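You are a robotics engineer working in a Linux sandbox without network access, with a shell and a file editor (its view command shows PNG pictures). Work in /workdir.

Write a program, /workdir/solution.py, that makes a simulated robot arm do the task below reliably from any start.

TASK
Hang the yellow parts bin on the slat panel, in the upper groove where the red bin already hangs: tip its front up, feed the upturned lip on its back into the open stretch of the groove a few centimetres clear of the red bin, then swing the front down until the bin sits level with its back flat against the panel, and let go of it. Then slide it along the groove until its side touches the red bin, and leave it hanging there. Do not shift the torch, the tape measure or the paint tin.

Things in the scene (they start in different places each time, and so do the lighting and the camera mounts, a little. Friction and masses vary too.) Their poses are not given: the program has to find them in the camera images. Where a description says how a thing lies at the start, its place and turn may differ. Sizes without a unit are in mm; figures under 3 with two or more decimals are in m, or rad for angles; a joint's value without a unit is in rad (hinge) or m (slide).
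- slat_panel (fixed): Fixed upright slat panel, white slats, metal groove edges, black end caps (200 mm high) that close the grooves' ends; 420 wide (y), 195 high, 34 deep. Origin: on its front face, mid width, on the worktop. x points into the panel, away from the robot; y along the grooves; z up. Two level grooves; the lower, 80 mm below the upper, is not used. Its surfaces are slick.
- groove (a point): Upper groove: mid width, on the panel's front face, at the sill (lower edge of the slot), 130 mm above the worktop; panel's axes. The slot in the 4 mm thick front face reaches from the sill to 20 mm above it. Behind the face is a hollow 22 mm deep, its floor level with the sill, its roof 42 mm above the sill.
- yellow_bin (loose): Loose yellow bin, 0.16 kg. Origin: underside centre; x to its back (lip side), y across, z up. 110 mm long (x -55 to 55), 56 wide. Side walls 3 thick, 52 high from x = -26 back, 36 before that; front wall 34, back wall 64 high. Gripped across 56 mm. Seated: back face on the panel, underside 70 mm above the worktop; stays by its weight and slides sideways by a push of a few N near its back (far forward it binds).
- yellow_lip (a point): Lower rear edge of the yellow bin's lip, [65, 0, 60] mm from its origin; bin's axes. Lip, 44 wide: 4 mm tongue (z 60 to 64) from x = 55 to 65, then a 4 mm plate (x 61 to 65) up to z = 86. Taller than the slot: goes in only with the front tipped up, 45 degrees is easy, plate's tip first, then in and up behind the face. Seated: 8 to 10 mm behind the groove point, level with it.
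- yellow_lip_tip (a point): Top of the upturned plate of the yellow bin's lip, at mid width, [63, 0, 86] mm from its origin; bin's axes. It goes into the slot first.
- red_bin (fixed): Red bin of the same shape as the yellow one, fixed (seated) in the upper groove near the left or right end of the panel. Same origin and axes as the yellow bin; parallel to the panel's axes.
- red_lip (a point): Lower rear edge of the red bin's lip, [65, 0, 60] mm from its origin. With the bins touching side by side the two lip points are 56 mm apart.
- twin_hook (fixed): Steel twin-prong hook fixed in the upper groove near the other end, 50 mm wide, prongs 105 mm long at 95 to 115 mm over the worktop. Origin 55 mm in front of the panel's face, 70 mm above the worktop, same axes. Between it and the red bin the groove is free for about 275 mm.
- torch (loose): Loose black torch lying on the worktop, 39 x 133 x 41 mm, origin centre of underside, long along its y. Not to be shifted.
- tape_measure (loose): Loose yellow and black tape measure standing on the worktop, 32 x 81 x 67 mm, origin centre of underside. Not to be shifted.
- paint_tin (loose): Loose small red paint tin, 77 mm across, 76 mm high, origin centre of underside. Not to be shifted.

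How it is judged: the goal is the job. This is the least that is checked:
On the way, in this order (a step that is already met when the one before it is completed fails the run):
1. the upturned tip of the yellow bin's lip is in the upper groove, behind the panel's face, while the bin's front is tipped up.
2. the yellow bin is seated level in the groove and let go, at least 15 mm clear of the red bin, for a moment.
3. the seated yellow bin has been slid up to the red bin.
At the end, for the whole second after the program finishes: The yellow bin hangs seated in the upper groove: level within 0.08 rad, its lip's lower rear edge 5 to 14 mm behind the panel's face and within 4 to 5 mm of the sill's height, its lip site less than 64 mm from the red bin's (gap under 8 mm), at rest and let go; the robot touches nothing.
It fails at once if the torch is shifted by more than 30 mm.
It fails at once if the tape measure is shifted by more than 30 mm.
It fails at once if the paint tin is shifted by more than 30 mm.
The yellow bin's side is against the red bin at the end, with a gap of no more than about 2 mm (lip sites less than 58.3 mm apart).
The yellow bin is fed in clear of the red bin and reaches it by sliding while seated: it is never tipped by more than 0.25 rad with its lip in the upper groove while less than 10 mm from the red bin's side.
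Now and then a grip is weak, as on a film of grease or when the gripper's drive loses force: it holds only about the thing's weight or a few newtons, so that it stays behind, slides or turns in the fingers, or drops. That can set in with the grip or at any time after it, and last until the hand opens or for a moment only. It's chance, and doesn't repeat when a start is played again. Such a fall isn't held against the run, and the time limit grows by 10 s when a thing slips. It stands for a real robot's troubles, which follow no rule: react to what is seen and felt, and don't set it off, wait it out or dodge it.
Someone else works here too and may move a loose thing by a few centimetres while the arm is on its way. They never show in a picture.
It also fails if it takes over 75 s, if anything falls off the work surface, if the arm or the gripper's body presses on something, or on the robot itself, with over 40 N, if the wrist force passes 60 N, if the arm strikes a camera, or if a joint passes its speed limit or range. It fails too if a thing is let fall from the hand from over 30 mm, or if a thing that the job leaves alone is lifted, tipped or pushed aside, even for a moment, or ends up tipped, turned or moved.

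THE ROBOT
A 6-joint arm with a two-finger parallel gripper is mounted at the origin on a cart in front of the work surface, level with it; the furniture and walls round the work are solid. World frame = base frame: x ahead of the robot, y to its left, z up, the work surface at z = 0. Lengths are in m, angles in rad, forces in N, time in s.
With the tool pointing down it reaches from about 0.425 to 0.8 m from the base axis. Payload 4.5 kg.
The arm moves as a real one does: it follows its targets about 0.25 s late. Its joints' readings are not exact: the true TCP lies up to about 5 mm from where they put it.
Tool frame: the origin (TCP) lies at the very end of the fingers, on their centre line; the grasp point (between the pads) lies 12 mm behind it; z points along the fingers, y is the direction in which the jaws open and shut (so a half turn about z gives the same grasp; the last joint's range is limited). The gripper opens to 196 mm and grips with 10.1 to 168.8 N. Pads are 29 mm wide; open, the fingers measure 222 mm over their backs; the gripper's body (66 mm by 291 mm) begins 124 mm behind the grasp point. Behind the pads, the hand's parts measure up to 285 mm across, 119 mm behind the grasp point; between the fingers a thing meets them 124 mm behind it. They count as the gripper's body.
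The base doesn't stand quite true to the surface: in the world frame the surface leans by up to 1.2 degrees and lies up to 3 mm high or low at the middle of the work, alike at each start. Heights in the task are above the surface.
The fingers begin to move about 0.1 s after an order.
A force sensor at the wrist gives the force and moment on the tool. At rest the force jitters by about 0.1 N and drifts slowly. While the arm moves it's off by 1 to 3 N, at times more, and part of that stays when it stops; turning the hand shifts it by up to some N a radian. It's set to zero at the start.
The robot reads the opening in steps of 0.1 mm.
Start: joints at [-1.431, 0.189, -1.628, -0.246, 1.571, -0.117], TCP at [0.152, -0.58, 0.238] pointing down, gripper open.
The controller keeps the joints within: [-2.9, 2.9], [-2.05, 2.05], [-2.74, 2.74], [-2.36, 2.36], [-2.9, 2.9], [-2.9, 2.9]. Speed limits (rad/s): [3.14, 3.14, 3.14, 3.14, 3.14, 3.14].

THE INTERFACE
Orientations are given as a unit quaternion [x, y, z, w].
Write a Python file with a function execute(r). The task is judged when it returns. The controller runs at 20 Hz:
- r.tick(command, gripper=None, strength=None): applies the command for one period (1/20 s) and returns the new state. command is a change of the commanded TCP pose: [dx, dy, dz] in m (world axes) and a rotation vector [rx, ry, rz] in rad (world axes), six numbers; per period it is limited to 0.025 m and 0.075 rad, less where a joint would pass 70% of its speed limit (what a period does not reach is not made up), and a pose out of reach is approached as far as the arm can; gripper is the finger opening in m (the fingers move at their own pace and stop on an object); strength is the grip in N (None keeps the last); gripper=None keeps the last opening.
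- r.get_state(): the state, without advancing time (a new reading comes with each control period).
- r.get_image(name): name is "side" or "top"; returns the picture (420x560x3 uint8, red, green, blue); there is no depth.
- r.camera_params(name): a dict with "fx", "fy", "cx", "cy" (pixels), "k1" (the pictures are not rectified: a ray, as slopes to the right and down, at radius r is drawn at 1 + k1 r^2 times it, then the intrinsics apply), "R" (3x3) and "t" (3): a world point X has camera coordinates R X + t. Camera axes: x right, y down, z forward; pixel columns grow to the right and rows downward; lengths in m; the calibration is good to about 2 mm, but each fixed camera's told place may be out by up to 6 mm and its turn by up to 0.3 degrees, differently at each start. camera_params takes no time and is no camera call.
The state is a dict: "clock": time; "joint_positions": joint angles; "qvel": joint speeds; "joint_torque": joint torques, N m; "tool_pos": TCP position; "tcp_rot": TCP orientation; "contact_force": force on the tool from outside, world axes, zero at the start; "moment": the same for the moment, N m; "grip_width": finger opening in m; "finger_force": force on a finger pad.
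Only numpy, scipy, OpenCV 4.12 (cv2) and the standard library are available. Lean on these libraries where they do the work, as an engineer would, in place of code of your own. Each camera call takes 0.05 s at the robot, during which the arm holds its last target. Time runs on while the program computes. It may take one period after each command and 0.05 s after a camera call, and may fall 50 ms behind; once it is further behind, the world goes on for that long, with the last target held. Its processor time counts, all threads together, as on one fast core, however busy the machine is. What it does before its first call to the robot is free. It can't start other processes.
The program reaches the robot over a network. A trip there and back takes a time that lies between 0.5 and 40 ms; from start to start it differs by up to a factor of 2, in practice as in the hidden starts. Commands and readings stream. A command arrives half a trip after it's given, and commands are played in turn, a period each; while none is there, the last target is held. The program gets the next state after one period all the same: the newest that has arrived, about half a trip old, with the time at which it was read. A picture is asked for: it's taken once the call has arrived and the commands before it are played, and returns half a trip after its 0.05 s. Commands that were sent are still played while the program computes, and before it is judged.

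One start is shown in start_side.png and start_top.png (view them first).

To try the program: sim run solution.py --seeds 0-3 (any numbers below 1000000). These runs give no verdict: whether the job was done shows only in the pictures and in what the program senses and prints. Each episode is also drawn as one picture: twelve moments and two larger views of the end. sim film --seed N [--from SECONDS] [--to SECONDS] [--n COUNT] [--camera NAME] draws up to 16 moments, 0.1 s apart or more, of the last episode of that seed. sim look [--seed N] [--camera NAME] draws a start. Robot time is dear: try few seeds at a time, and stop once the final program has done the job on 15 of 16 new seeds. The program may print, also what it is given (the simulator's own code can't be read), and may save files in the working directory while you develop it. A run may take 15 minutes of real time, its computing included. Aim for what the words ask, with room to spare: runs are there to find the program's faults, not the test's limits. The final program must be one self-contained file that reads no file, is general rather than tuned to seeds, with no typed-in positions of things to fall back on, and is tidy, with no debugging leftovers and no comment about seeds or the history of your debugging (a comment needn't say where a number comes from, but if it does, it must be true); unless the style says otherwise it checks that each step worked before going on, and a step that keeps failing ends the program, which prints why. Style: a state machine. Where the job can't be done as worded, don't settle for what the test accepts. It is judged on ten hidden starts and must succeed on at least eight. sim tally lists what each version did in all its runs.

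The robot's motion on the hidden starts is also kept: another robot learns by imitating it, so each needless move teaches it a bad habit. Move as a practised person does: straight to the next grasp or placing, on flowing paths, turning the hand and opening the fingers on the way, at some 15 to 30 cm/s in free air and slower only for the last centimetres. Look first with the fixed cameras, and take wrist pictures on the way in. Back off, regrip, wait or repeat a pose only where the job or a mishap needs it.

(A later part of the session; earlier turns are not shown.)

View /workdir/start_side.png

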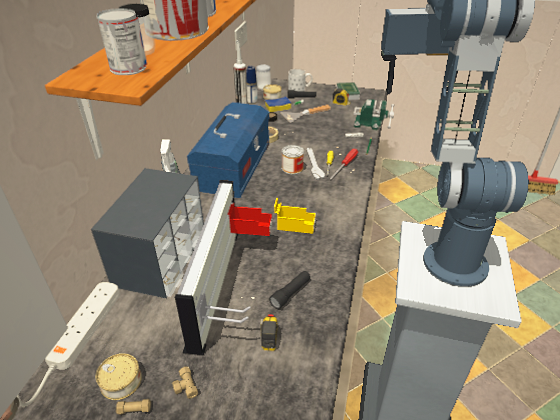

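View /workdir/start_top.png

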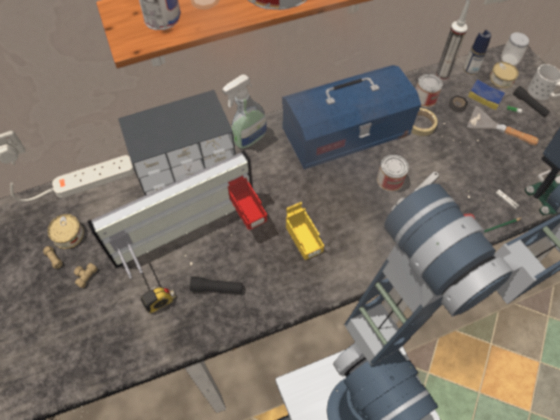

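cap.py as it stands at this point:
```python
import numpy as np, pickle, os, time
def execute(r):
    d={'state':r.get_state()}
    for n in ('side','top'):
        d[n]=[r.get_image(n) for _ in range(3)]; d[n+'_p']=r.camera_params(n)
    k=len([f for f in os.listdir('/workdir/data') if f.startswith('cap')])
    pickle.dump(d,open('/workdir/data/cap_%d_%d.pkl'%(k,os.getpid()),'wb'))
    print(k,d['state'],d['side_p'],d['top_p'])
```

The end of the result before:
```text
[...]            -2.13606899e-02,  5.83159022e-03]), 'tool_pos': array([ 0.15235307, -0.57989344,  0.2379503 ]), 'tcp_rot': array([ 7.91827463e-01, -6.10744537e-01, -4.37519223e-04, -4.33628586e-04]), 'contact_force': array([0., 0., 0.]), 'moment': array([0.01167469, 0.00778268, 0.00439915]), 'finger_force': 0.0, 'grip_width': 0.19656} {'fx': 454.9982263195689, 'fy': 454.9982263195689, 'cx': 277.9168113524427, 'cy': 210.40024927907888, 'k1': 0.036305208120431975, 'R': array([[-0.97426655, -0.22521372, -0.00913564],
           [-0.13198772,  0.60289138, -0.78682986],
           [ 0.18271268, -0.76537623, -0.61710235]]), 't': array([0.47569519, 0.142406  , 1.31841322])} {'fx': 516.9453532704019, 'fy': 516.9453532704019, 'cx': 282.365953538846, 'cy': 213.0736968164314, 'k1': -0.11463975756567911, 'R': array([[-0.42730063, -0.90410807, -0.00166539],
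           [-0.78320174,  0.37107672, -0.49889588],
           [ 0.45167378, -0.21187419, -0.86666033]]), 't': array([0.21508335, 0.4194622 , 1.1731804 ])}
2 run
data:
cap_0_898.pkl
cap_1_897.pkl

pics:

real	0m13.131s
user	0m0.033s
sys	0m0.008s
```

```bash
cd /workdir; rm data/*; sed -i "s/^    k=len.*/    k=int(d['side_p']['t'][2]*1e6)/; s/cap_%d_%d.pkl'%(k,os.getpid())/cap_%d.pkl'%k/; s/print(k,.*/print(k)/" cap.py; sim run cap.py --seeds 0-11 | grep -v peaks | paste - - - ; ls . pics; sim look --seed 2; sim look --seed 2 --camera foo
```

```text
seed 0: ran (1.73 s)	  printed:	    1293064
seed 1: ran (1.7 s)	  printed:	    1318413
seed 2: ran (1.69 s)	  printed:	    1299105
seed 3: ran (1.71 s)	  printed:	    1296875
seed 4: ran (1.74 s)	  printed:	    1307730
seed 5: ran (1.7 s)	  printed:	    1299102
seed 6: ran (1.72 s)	  printed:	    1304666
seed 7: ran (1.71 s)	  printed:	    1271331
seed 8: ran (1.73 s)	  printed:	    1308117
seed 9: ran (1.68 s)	  printed:	    1277104
seed 10: ran (1.7 s)	  printed:	    1310496
seed 11: ran (1.73 s)	  printed:	    1287957
12 run		
.:
cap.py
data
pics
start_side.png
start_top.png

pics:
picture: /workdir/pics/look_1.png
refused: cameras: side, top
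```

```bash
cd /workdir; i=0; for k in 1293064 1318413 1299105 1296875 1307730 1299102 1304666 1271331 1308117 1277104 1310496 1287957; do mv data/cap_$k.pkl data/s$i.pkl; i=$((i+1)); done
cat > m.py <<'E'
import pickle,cv2,numpy as np
D=[pickle.load(open(f'data/s{i}.pkl','rb')) for i in range(12)]
for n,(x0,x1,y0,y1) in (('side',(130,400,130,390)),('top',(60,420,110,370))):
    ims=[cv2.resize(d[n][0][y0:y1,x0:x1,::-1],None,fx=1.5,fy=1.5,interpolation=cv2.INTER_CUBIC) for d in D]
    cv2.imwrite(f'pics/m_{n}.png',np.vstack([np.hstack(ims[i:i+4]) for i in (0,4,8)]))
    print(np.std(D[0][n][0].astype(float)-D[0][n][1]))
    for d in D: print(-d[n+'_p']['R'].T@d[n+'_p']['t'])
E
python3 m.py
```

View /workdir/pics/m_side.png

View /workdir/pics/m_top.png

```text
0.8190178926510069
[0.22392985 1.0250284  0.90674845]
[0.24135895 1.03035987 0.92999097]
[0.24647007 1.0252361  0.92518612]
[0.22344486 1.02273018 0.92176696]
[0.23037267 1.03163782 0.93046194]
[0.25240719 1.01996086 0.91609447]
[0.22661763 1.02032299 0.93105771]
[0.22576648 1.00593069 0.90129667]
[0.25231636 1.03337843 0.92381294]
[0.24265802 1.00539776 0.91408155]
[0.23854037 1.04527562 0.90639686]
[0.22916082 1.02241237 0.91186808]
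1.3915234932176723
[-0.10927135  0.29812766  1.23070328]
[-0.10946606  0.28737258  1.22637507]
[-0.12338465  0.28027063  1.25525988]
[-0.10810116  0.2797709   1.25028428]
[-0.10725367  0.28552982  1.22301394]
[-0.13303195  0.28615223  1.25284682]
[-0.12525889  0.2674441   1.25407017]
[-0.10812405  0.29624932  1.22297476]
[-0.13410623  0.29248562  1.24460213]
[-0.13541259  0.28132237  1.25014756]
[-0.12044541  0.28248508  1.25674337]
[-0.13192488  0.28425495  1.22420315]
```

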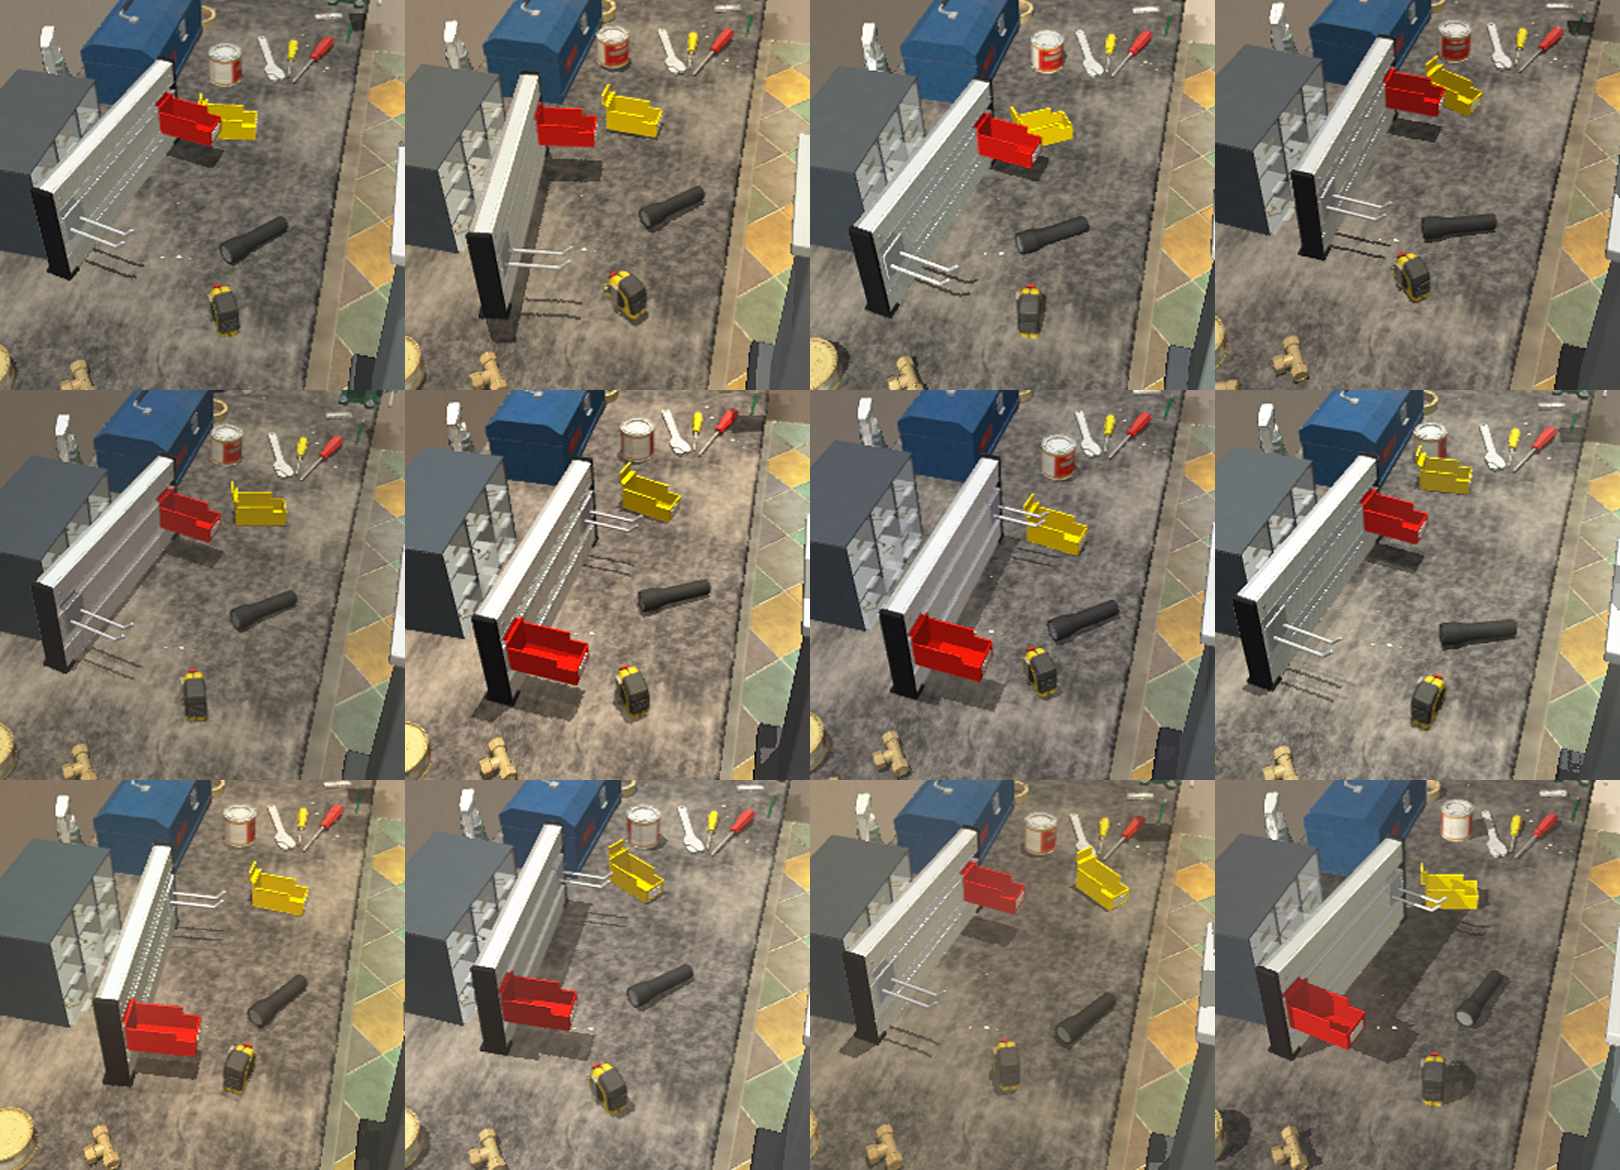

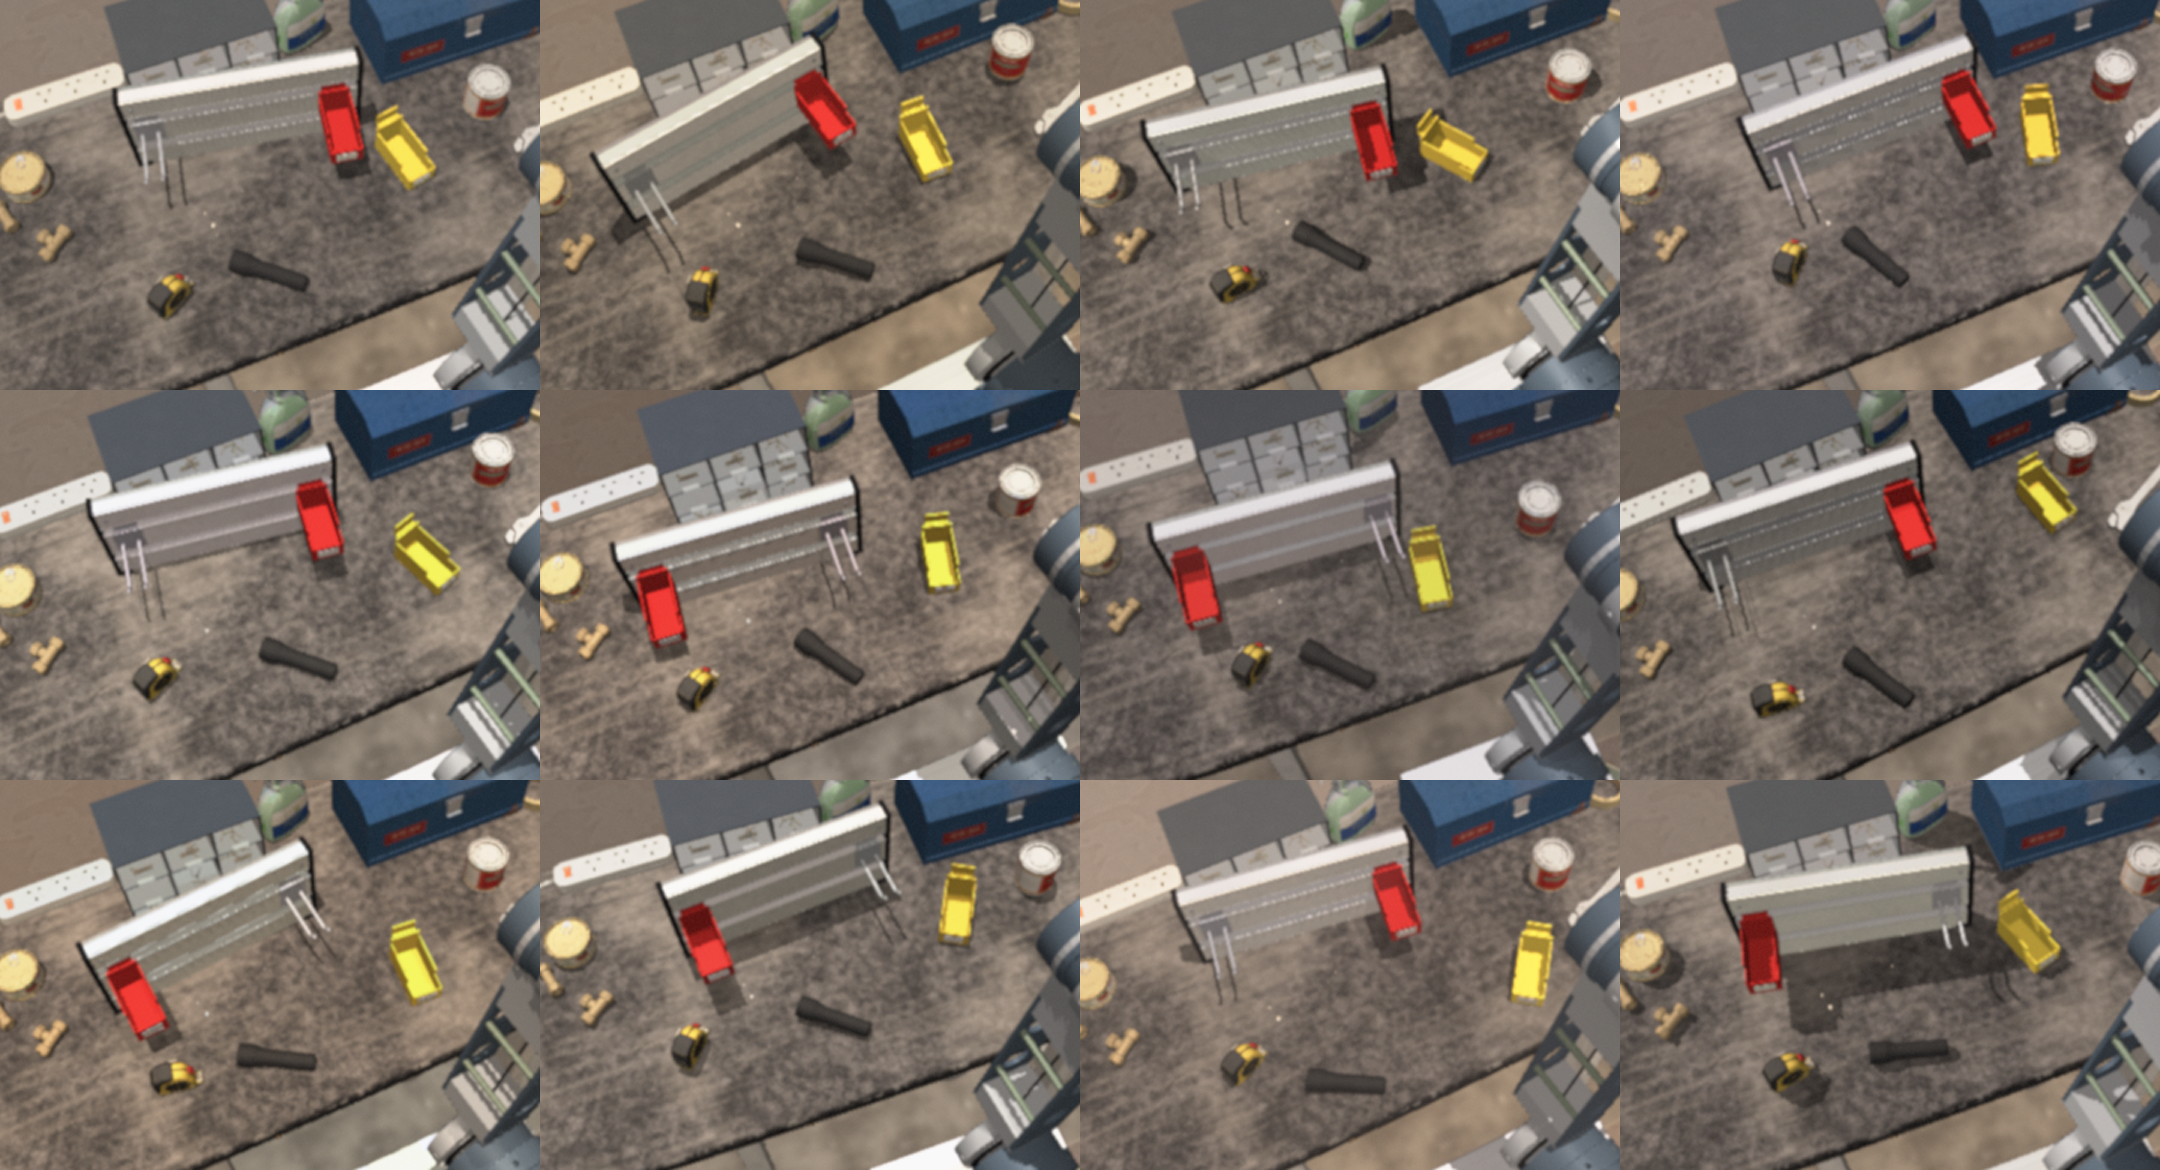

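```bash
cd /workdir; cat > m2.py <<'E'
import pickle,cv2,numpy as np
D=[pickle.load(open(f'data/s{i}.pkl','rb')) for i in range(12)]
a=cv2.resize(D[1]['side'][0][160:370,160:320,::-1],None,fx=6,fy=6,interpolation=cv2.INTER_NEAREST)
b=cv2.resize(D[5]['side'][0][160:370,160:320,::-1],None,fx=6,fy=6,interpolation=cv2.INTER_NEAREST)
cv2.imwrite('pics/z1.png',np.hstack([a,b]))
a=cv2.resize(D[5]['top'][0][150:290,90:360,::-1],None,fx=6,fy=6,interpolation=cv2.INTER_NEAREST)
cv2.imwrite('pics/z2.png',a)
E
python3 m2.py
```

View /workdir/pics/z1.png

View /workdir/pics/z2.png

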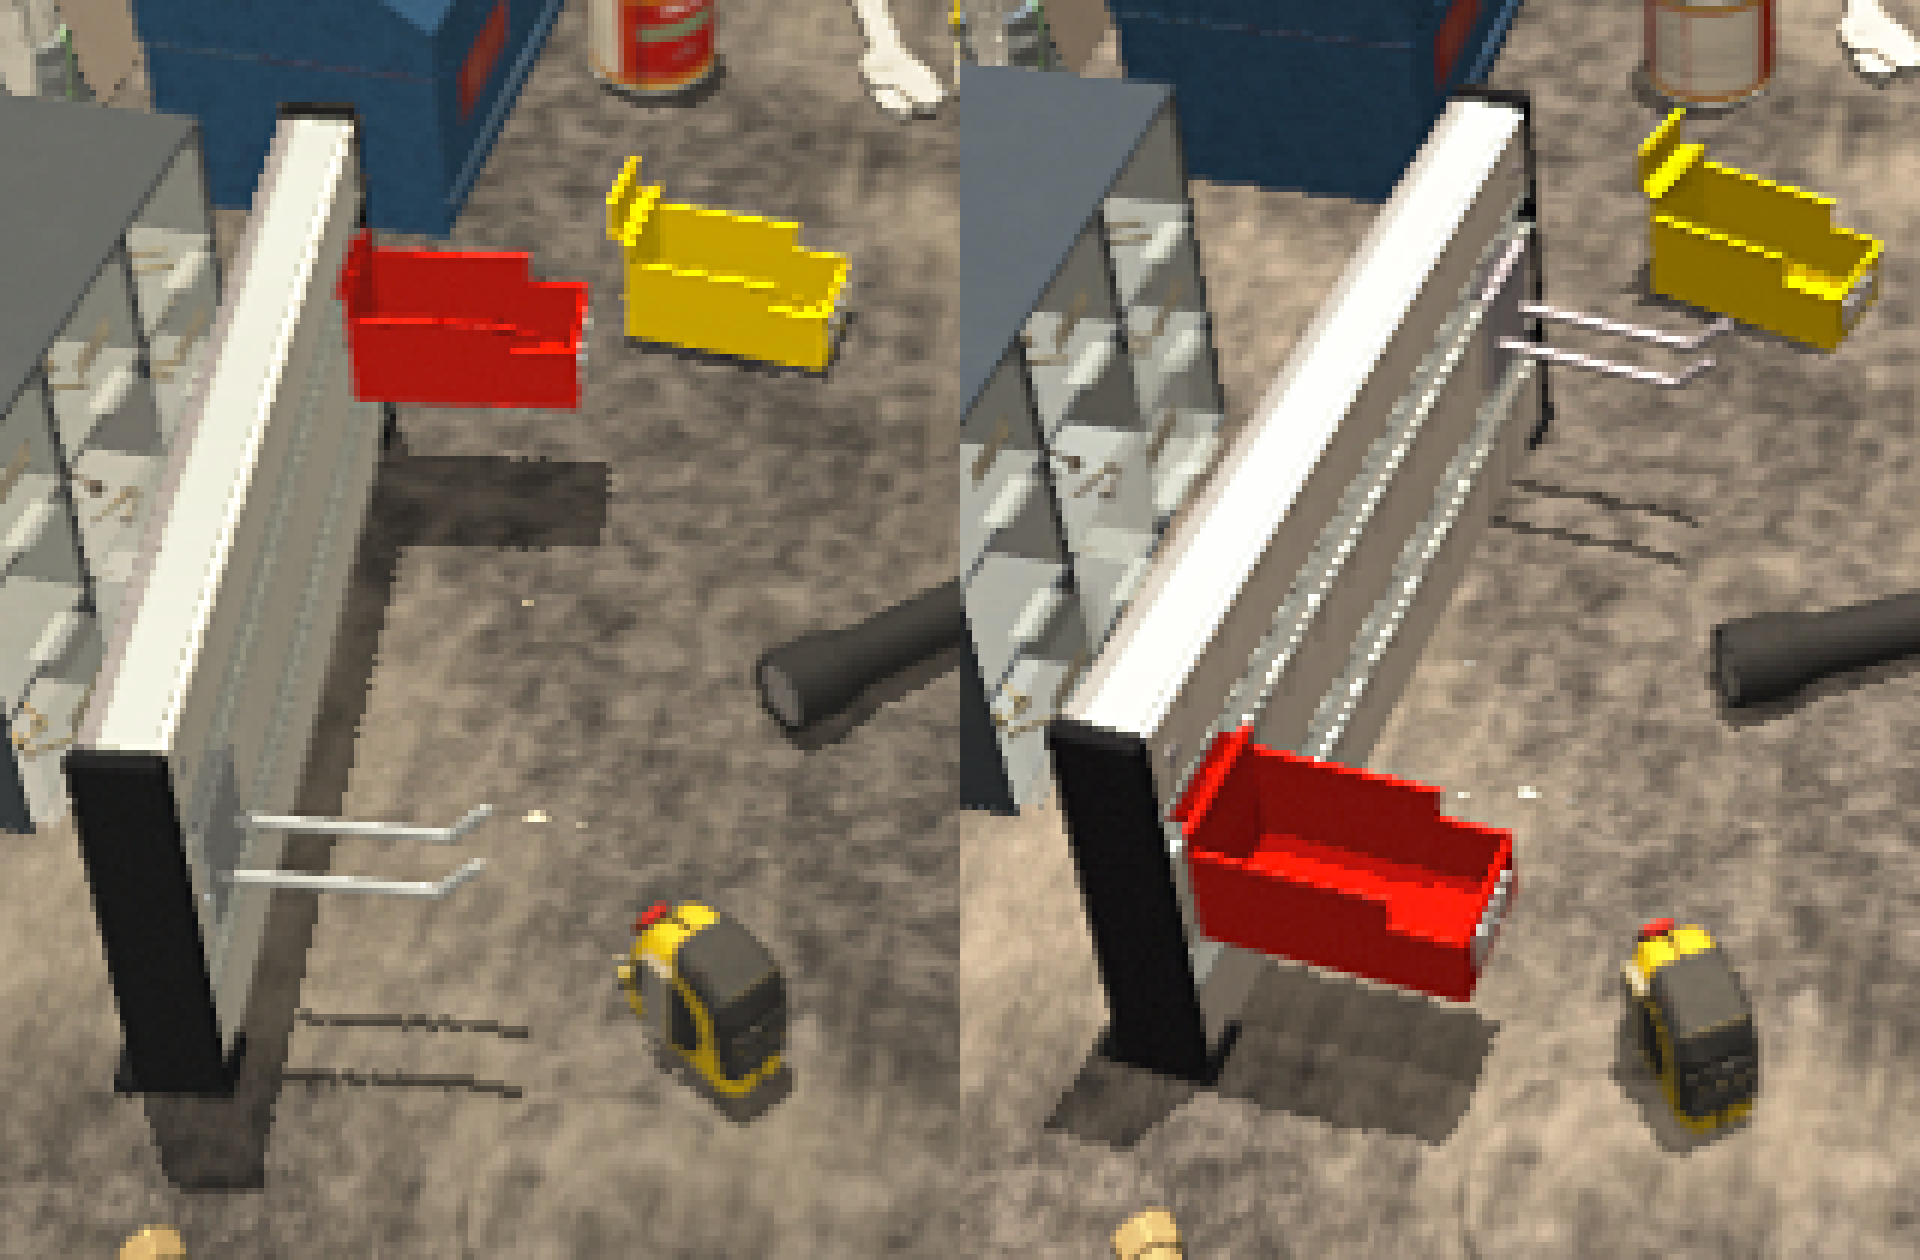

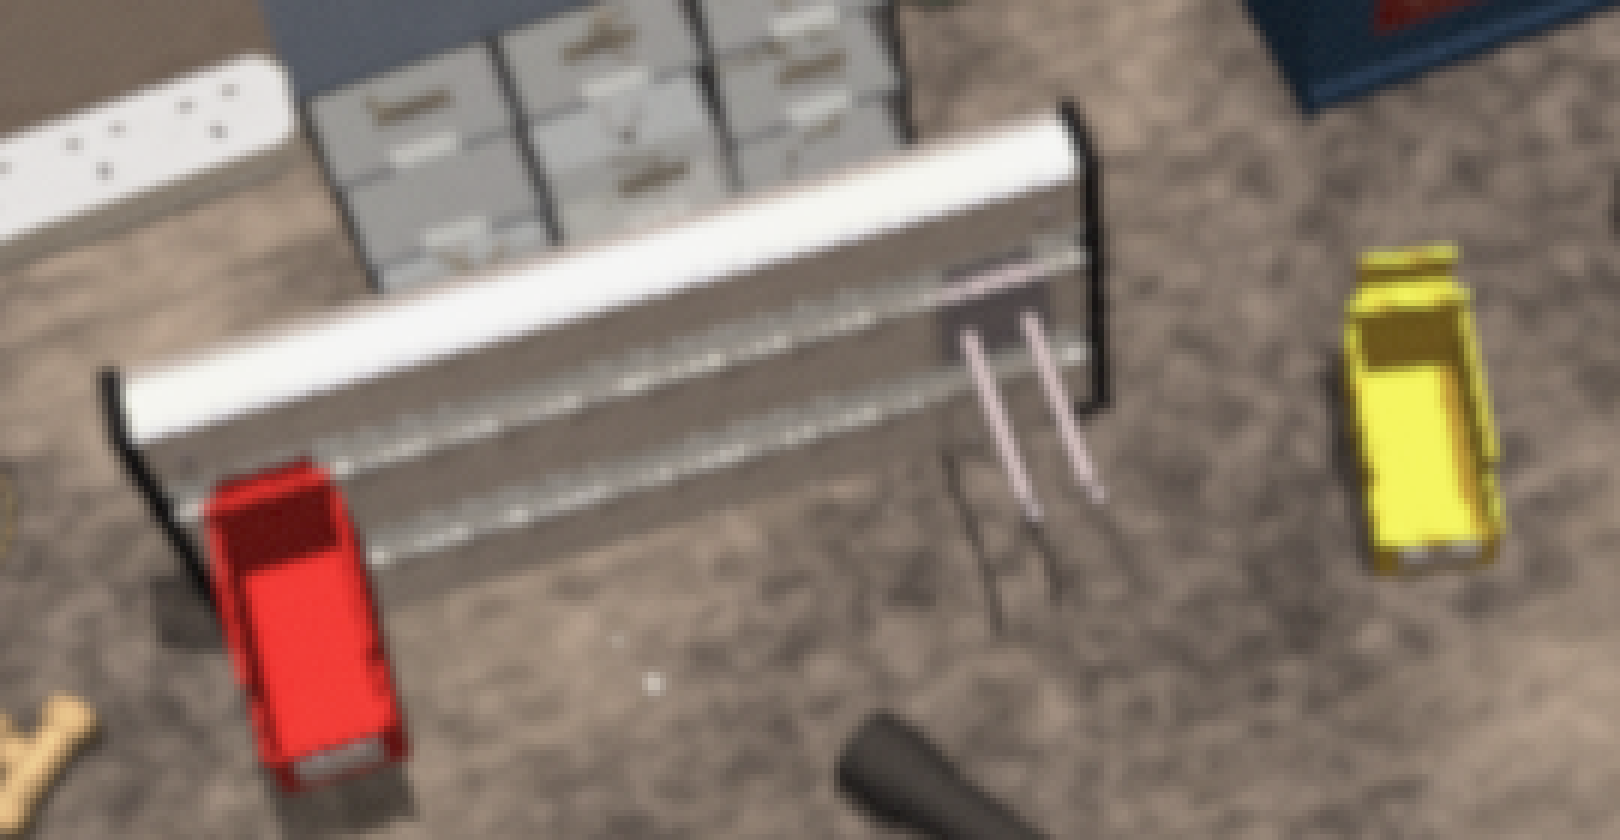

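```bash
cd /workdir; cat > r.py <<'E'
import pickle,cv2,numpy as np
D=[pickle.load(open(f'data/s{i}.pkl','rb')) for i in range(12)]
def ray(p,uv):
    K=np.array([[p['fx'],0,p['cx']],[0,p['fy'],p['cy']],[0,0,1]])
    x=cv2.undistortPoints(np.array([[uv]],float),K,np.array([p['k1'],0,0,0]))[0,0]
    return -p['R'].T@p['t'], p['R'].T@np.r_[x,1]
def onz(p,uv,z):
    o,d=ray(p,uv); return o+d*(z-o[2])/d[2]
for d in D:
    out=[]
    h=cv2.cvtColor(d['top'][0],cv2.COLOR_RGB2HSV)
    for m,z in (((h[...,0]>20)&(h[...,0]<36)&(h[...,1]>140)&(h[...,2]>90),.03),(((h[...,0]<6)|(h[...,0]>172))&(h[...,1]>170)&(h[...,2]>70),.1)):
        n,l,s,c=cv2.connectedComponentsWithStats(m.astype('u1'))
        o=np.argsort(-s[1:,4])[:2]+1
        out+=[(onz(d['top_p'],c[i],z).round(3).tolist(),int(s[i,4])) for i in o]
    print(out)
d=D[0]
cv2.imwrite('pics/a.png',cv2.resize(np.hstack([d['side'][0],d['top'][0]])[...,::-1],None,fx=1.7,fy=1.7))
E
python3 r.py
cat > kin.py <<'E'
import numpy as np, pickle
from scipy.spatial.transform import Rotation as Ro
def execute(r):
    s=r.get_state(); L=[]; I=[]
    p=s['tool_pos'].copy(); R=Ro.from_quat(s['tcp_rot'])
    def go(p1,R1,n,g=None):
        nonlocal p,R
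        dp=(np.array(p1)-p); dr=(R1*R.inv()).as_rotvec(); u0=0
        for k in range(n+15):
            t=min(1,(k+1)/n); u=t*t*(3-2*t)
            s=r.tick(np.r_[dp,dr]*(u-u0),g); s['cmd']=p+dp*u; L.append(s); u0=u
        p=np.array(p1);R=R1
        print(s['tool_pos'],s['joint_positions'].round(2),s['contact_force'].round(2))
        I.append((s,r.get_image('side'),r.get_image('top')))
    def ori(yaw,lean): return Ro.from_euler('z',yaw)*Ro.from_euler('y',-lean)*Ro.from_quat([1,0,0,0])
    go([.52,-.2,.22],ori(0,0),50,.09)
    go([.52,-.2,.16],ori(0.3,.6),30)
    go([.55,.05,.22],ori(-.2,0),40,.056)
    go([.55,.2,.22],ori(0,.5),30,0)
    pickle.dump((L,I),open('/workdir/data/kin.pkl','wb'))
E
sim run kin.py --seeds 0
```

```text
[([0.521, -0.11, 0.03], 1184), ([0.701, -0.789, 0.03], 110), ([0.574, -0.01, 0.1], 1012), ([0.5, -0.262, 0.1], 64)]
[([0.508, -0.099, 0.03], 1176), ([0.692, -0.773, 0.03], 118), ([0.603, 0.052, 0.1], 1067), ([0.536, -0.286, 0.1], 100)]
[([0.526, -0.068, 0.03], 1208), ([0.706, -0.787, 0.03], 116), ([0.558, 0.067, 0.1], 978), ([0.506, -0.293, 0.1], 92)]
[([0.54, -0.175, 0.03], 1008), ([0.707, -0.794, 0.03], 96), ([0.584, -0.045, 0.1], 1008), ([0.512, -0.3, 0.1], 97)]
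[([0.465, -0.147, 0.03], 1164), ([0.454, 0.348, 0.03], 113), ([0.574, 0.008, 0.1], 996), ([0.528, -0.301, 0.1], 92)]
[([0.487, -0.113, 0.03], 1007), ([0.422, 0.362, 0.03], 88), ([0.543, 0.384, 0.1], 1097), ([0.709, -0.571, 0.1], 47)]
[([0.472, -0.015, 0.03], 1056), ([0.708, -0.792, 0.03], 97), ([0.537, 0.382, 0.1], 1068), ([0.723, -0.576, 0.1], 30)]
[([0.56, -0.228, 0.03], 1074), ([0.41, 0.35, 0.03], 143), ([0.585, 0.035, 0.1], 1042), ([0.542, -0.28, 0.1], 61)]
[([0.436, -0.121, 0.03], 1092), ([0.409, 0.332, 0.03], 111), ([0.537, 0.354, 0.1], 1054), ([1.341, -0.304, 0.1], 98)]
[([0.565, -0.163, 0.03], 942), ([0.707, -0.786, 0.03], 97), ([0.595, 0.307, 0.1], 946), ([0.72, -0.572, 0.1], 46)]
[([0.397, -0.196, 0.03], 1071), ([0.696, -0.779, 0.03], 108), ([0.588, -0.013, 0.1], 905), ([1.327, -0.289, 0.1], 171)]
[([0.51, -0.118, 0.03], 1192), ([0.405, 0.341, 0.03], 122), ([0.592, 0.34, 0.1], 1030), ([0.704, -0.568, 0.1], 45)]
seed 0: ran (12.4 s)
  peaks (forces smoothed over 0.04 s; joint_speed as a share of its limit): {'wrist_N': 1.06, 'joint_speed': 0.33}
  printed:
    [ 0.51995533 -0.2005606   0.22053787] [-0.49  0.09 -1.81 -0.33  1.57 -0.49] [-4.01 -2.01 -0.22]
    [ 0.52011619 -0.20041997  0.16064597] [-0.79  0.19 -2.48 -1.41  2.1  -1.01] [-3.75 -2.8  -1.89]
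    [0.55002335 0.04949368 0.22049416] [-0.04  0.08 -1.82 -0.33  1.57  0.16] [-3.71 -1.47  0.06]
    [0.55010099 0.19949264 0.22060311] [ 0.31  0.12 -2.34 -1.37  1.42  0.27] [-3.44 -2.12 -1.51]
seed 0 drawn, picture: /workdir/pics/film_15_0.png
1 run
```

```bash
cd /workdir; cat > k2.py <<'E'
import pickle,cv2,numpy as np
L,I=pickle.load(open('data/kin.pkl','rb'))
cv2.imwrite('pics/a.png',cv2.resize(np.vstack([np.hstack([i[1][:,100:],i[2][:,:]]) for i in I])[...,::-1],None,fx=1.3,fy=1.3))
np.set_printoptions(precision=4,suppress=True,linewidth=200)
for s in L[:110:2]: print(round(s['clock'],3),s['cmd'],s['tool_pos'],s['contact_force'].round(1),s['grip_width'])
E
python3 k2.py
```

View /workdir/pics/a.png

View /workdir/pics/film_15_0.png

```text
0.042 [ 0.1528 -0.5794  0.2379] [ 0.1524 -0.5799  0.238 ] [ 0.3 -0.1  0.1] 0.19656
0.142 [ 0.1562 -0.576   0.2378] [ 0.1524 -0.5799  0.238 ] [ 0.2  0.1 -0.1] 0.194922
0.242 [ 0.1626 -0.5693  0.2375] [ 0.1529 -0.5793  0.2383] [-0.8 -0.3 -0.2] 0.17766
0.342 [ 0.1719 -0.5596  0.237 ] [ 0.1555 -0.5767  0.2382] [-1.3  0.1  0.3] 0.156114
0.442 [ 0.1838 -0.5474  0.2364] [ 0.1606 -0.5716  0.238 ] [-0.8 -1.1  0.6] 0.133938
0.542 [ 0.1979 -0.5328  0.2357] [ 0.1684 -0.5639  0.2377] [-1.6 -0.6 -1.7] 0.111762
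0.642 [ 0.214  -0.5162  0.2349] [ 0.1787 -0.5535  0.2373] [-1.5  1.   0.3] 0.093744
0.742 [ 0.2318 -0.4978  0.2341] [ 0.1914 -0.5407  0.2368] [-3.6 -1.4 -0.1] 0.090468
0.842 [ 0.251  -0.478   0.2331] [ 0.2062 -0.5258  0.2361] [-1.6 -1.4 -0. ] 0.09009
0.942 [ 0.2713 -0.457   0.2321] [ 0.2228 -0.5089  0.2354] [-2.3 -1.8 -1.3] 0.089964
1.042 [ 0.2924 -0.4351  0.2311] [ 0.241  -0.4904  0.2345] [-1.1  0.7  0.7] 0.089964
1.142 [ 0.3142 -0.4127  0.2301] [ 0.2604 -0.4706  0.2336] [-1.5  0.8  0.2] 0.089964
1.242 [ 0.3362 -0.3899  0.229 ] [ 0.2809 -0.4497  0.2326] [-3.2  0.9 -0.3] 0.089964
1.342 [ 0.3582 -0.3672  0.2279] [ 0.302  -0.428   0.2315] [-3.2  0.7 -2.3] 0.089964
1.442 [ 0.3799 -0.3447  0.2268] [ 0.3236 -0.4059  0.2304] [-2.1 -2.2 -0.4] 0.089964
1.542 [ 0.4011 -0.3229  0.2258] [ 0.3453 -0.3835  0.2293] [-3.2  1.3 -0.2] 0.089964
1.642 [ 0.4214 -0.3019  0.2248] [ 0.3669 -0.3612  0.2283] [-2.  -0.1  2.7] 0.089964
1.742 [ 0.4406 -0.2821  0.2239] [ 0.388  -0.3392  0.2279] [-2.4 -0.   1.1] 0.089964
1.842 [ 0.4584 -0.2637  0.223 ] [ 0.4081 -0.3175  0.2265] [-2.6 -0.6 -0.7] 0.089964
1.942 [ 0.4744 -0.2471  0.2222] [ 0.4276 -0.2971  0.2255] [-1.1 -1.  -0.6] 0.089964
2.042 [ 0.4886 -0.2325  0.2215] [ 0.4458 -0.278   0.2246] [-1.7 -0.4 -0.5] 0.089964
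2.142 [ 0.5004 -0.2203  0.221 ] [ 0.4626 -0.2604  0.2238] [-4.6  0.3  0.2] 0.089964
2.242 [ 0.5097 -0.2106  0.2205] [ 0.4775 -0.2445  0.2231] [-2.9 -1.9  0.3] 0.089964
2.342 [ 0.5162 -0.2039  0.2202] [ 0.4904 -0.2308  0.2225] [-2.8 -0.1 -0.2] 0.089964
2.442 [ 0.5196 -0.2004  0.22  ] [ 0.5011 -0.2196  0.2219] [-3.4 -0.  -1.3] 0.089964
2.542 [ 0.52 -0.2   0.22] [ 0.5093 -0.2113  0.2214] [-4.9 -1.4  0.1] 0.089964
2.642 [ 0.52 -0.2   0.22] [ 0.5146 -0.2059  0.221 ] [-3.4 -1.4 -0.4] 0.089964
2.742 [ 0.52 -0.2   0.22] [ 0.5174 -0.2031  0.2207] [-3.7 -1.1 -1. ] 0.089964
2.842 [ 0.52 -0.2   0.22] [ 0.5188 -0.2017  0.2206] [-4.  -2.  -0.1] 0.089964
2.942 [ 0.52 -0.2   0.22] [ 0.5194 -0.2011  0.2206] [-3.6 -1.7 -0.1] 0.089964
3.042 [ 0.52 -0.2   0.22] [ 0.5197 -0.2008  0.2206] [-4.1 -1.8 -0. ] 0.089964
3.142 [ 0.52 -0.2   0.22] [ 0.5199 -0.2006  0.2205] [-3.8 -2.  -0.2] 0.089964
3.242 [ 0.52 -0.2   0.22] [ 0.52   -0.2006  0.2205] [-4.  -2.  -0.2] 0.089964
3.492 [ 0.52   -0.2     0.2192] [ 0.52   -0.2004  0.2205] [-4.2 -1.9 -0.1] 0.089964
3.592 [ 0.52   -0.2     0.2171] [ 0.5206 -0.2005  0.2208] [-4.1 -2.   0.6] 0.089964
3.692 [ 0.52   -0.2     0.2138] [ 0.5207 -0.2001  0.2194] [-3.8 -2.1 -0.1] 0.089964
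3.792 [ 0.52   -0.2     0.2095] [ 0.5206 -0.2001  0.2177] [-3.7 -2.4  0.4] 0.089964
3.892 [ 0.52   -0.2     0.2044] [ 0.5207 -0.2002  0.215 ] [-3.4 -1.9 -0.4] 0.089964
3.992 [ 0.52   -0.2     0.1989] [ 0.5209 -0.2003  0.2113] [-4.  -1.1  0.7] 0.089964
4.092 [ 0.52  -0.2    0.193] [ 0.5211 -0.2005  0.2067] [-3.7 -2.5  0.2] 0.089964
4.192 [ 0.52  -0.2    0.187] [ 0.5213 -0.2006  0.2013] [-3.2 -3.2 -0.1] 0.089964
4.292 [ 0.52   -0.2     0.1811] [ 0.5215 -0.2008  0.1955] [-4.4 -2.1 -0.4] 0.089964
4.392 [ 0.52   -0.2     0.1756] [ 0.5216 -0.201   0.1902] [-4.9 -1.4 -0.7] 0.089964
4.492 [ 0.52   -0.2     0.1705] [ 0.5218 -0.2011  0.1845] [-3.9 -1.7 -1.5] 0.089964
4.592 [ 0.52   -0.2     0.1662] [ 0.5217 -0.2011  0.1788] [-3.6 -2.6 -2.2] 0.089964
4.692 [ 0.52   -0.2     0.1629] [ 0.5215 -0.2011  0.1737] [-4.7 -3.8 -1.2] 0.089964
4.792 [ 0.52   -0.2     0.1608] [ 0.5213 -0.201   0.1693] [-4.5 -3.  -2.3] 0.089964
4.892 [ 0.52 -0.2   0.16] [ 0.521  -0.2008  0.1658] [-3.9 -3.  -1.8] 0.089964
4.992 [ 0.52 -0.2   0.16] [ 0.5208 -0.2007  0.1634] [-3.4 -3.1 -2.1] 0.089964
5.092 [ 0.52 -0.2   0.16] [ 0.5205 -0.2005  0.1622] [-4.2 -2.8 -2.6] 0.089964
5.192 [ 0.52 -0.2   0.16] [ 0.5204 -0.2005  0.1615] [-4.2 -3.6 -1.9] 0.089964
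5.292 [ 0.52 -0.2   0.16] [ 0.5203 -0.2004  0.1611] [-3.7 -3.1 -1.8] 0.089964
5.392 [ 0.52 -0.2   0.16] [ 0.5202 -0.2004  0.1609] [-3.8 -2.6 -1.9] 0.089964
5.492 [ 0.52 -0.2   0.16] [ 0.5202 -0.2004  0.1608] [-3.6 -3.  -1.7] 0.089964
5.592 [ 0.52 -0.2   0.16] [ 0.5201 -0.2004  0.1607] [-4.  -2.7 -1.9] 0.089964
```

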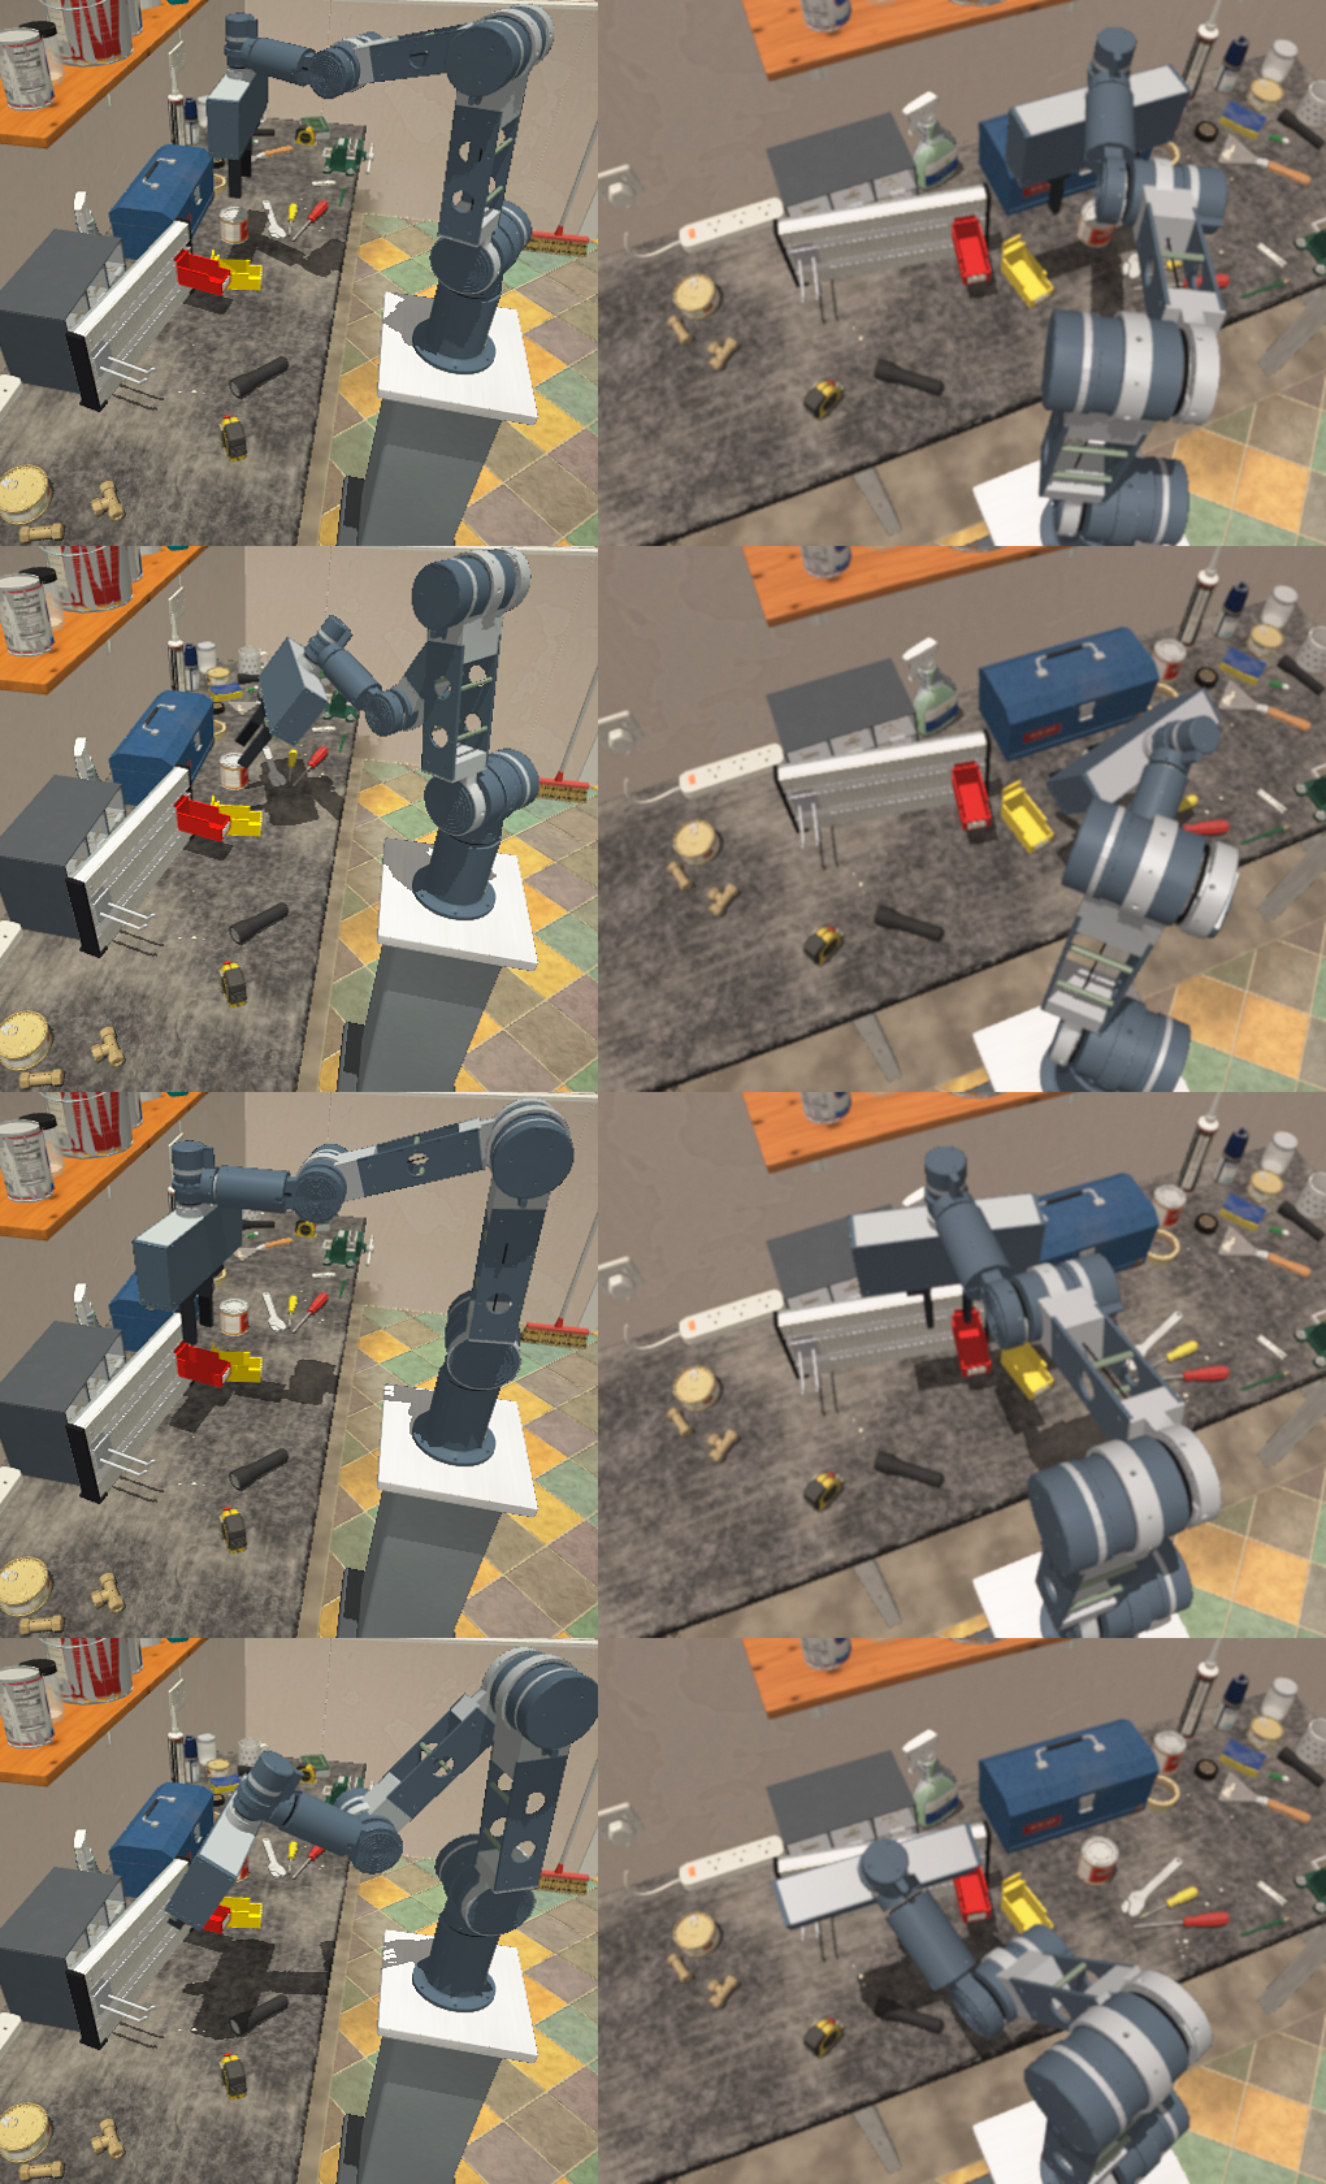

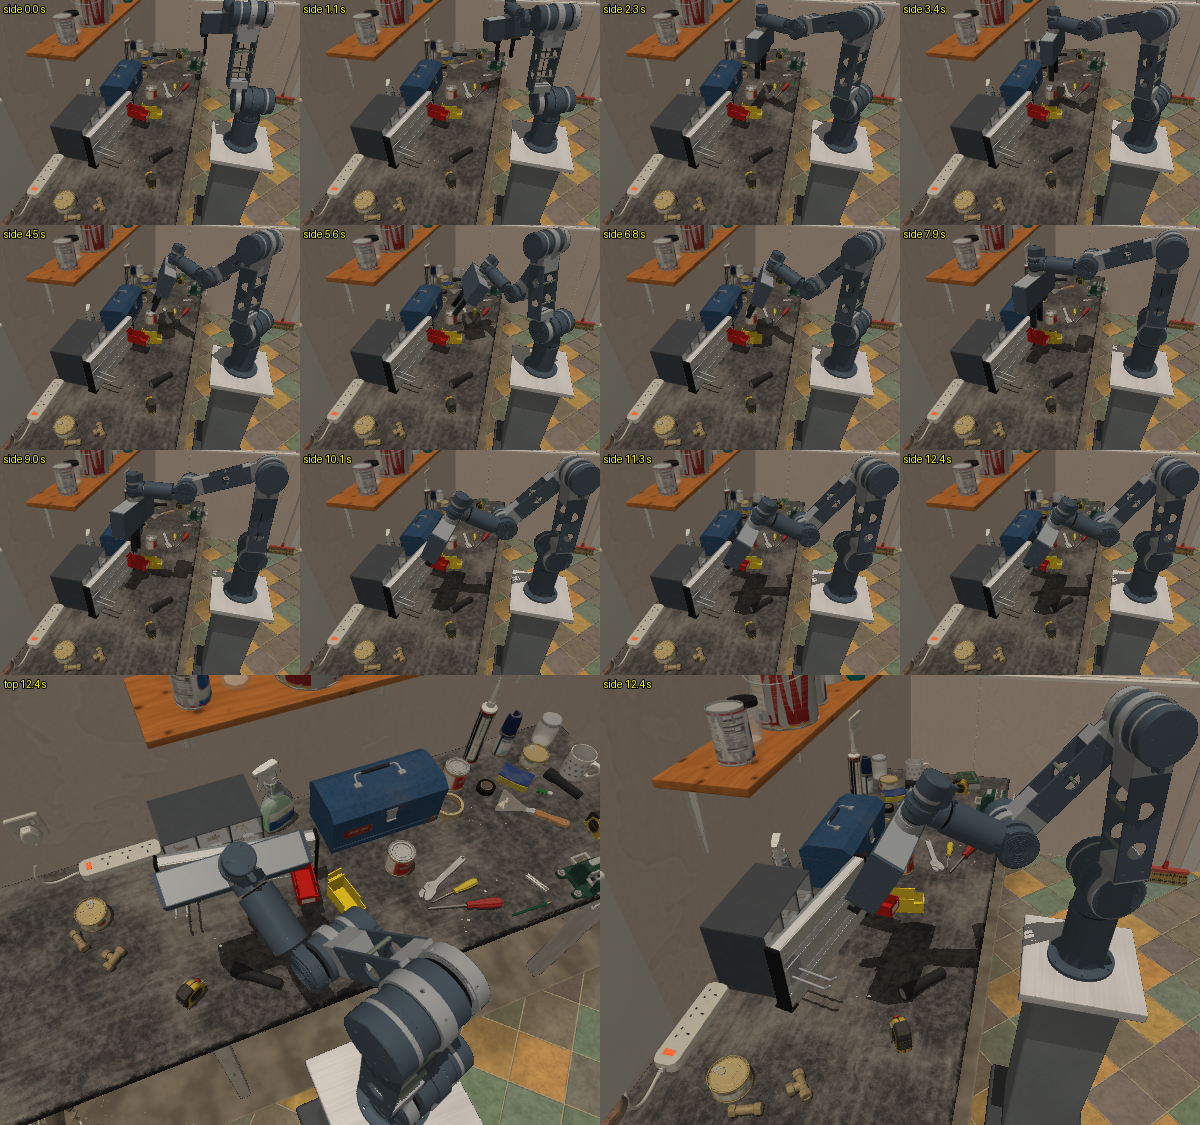

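```bash
cd /workdir; cat > k3.py <<'E'
import pickle,numpy as np
from scipy.spatial.transform import Rotation as Ro
np.set_printoptions(precision=4,suppress=True,linewidth=200)
L,I=pickle.load(open('data/kin.pkl','rb'))
Q=np.array([s['joint_positions'] for s in L]);P=np.array([s['tool_pos'] for s in L]);R=Ro.from_quat([s['tcp_rot'] for s in L])
import itertools
best=[]
for sp,s5,s6,a5 in itertools.product((1,-1),(1,-1),(1,-1),'xz'):
  for a6 in 'xyz':
    R1=Ro.from_euler('z',Q[:,:1]);R4=R1*Ro.from_euler('y',sp*(Q[:,1]-Q[:,2]+Q[:,3])[:,None]);R5=R4*Ro.from_euler(a5,s5*Q[:,4:5]);R6=R5*Ro.from_euler(a6,s6*Q[:,5:6])
    E=R6.inv()*R; best.append(((E*E.mean().inv()).magnitude().mean(),sp,s5,s6,a5,a6,E.mean().as_matrix().round(2).tolist()))
best.sort(key=lambda b:b[0]);print(*best[:3],sep='\n')
_,sp,s5,s6,a5,a6,_=best[0]
R1=Ro.from_euler('z',Q[:,:1]);R2=R1*Ro.from_euler('y',sp*Q[:,1:2]);R3=R2*Ro.from_euler('y',-sp*Q[:,2:3]);R4=R3*Ro.from_euler('y',sp*Q[:,3:4])
M=lambda r:r.as_matrix()
A=np.concatenate([M(R1),M(R2)[:,:,[0,2]],M(R3)[:,:,[0,2]],M(R4)[:,:,[0,2]],M(R)[:,:,2:]],2).reshape(-1,10)
x=np.linalg.lstsq(A,P.ravel(),rcond=None)[0];print(x,np.abs(A@x-P.ravel()).max())
E
python3 k3.py
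```

```text
(np.float64(6.367742478552687e-16), 1, 1, -1, 'z', 'y', [[-0.0, -1.0, -0.0], [-0.0, 0.0, -1.0], [1.0, -0.0, -0.0]])
(np.float64(0.22714391503819045), 1, 1, 1, 'x', 'x', [[-0.07, 0.07, 1.0], [0.99, 0.09, 0.07], [-0.09, 0.99, -0.07]])
(np.float64(0.22856513200683137), 1, -1, 1, 'x', 'x', [[-0.1, 0.04, 0.99], [-0.99, 0.09, -0.1], [-0.09, -1.0, 0.03]])
[ 0.      0.0701  0.2644 -0.      0.3739  0.      0.3106 -0.      0.2245  0.3176] 6.38378239159465e-16
```

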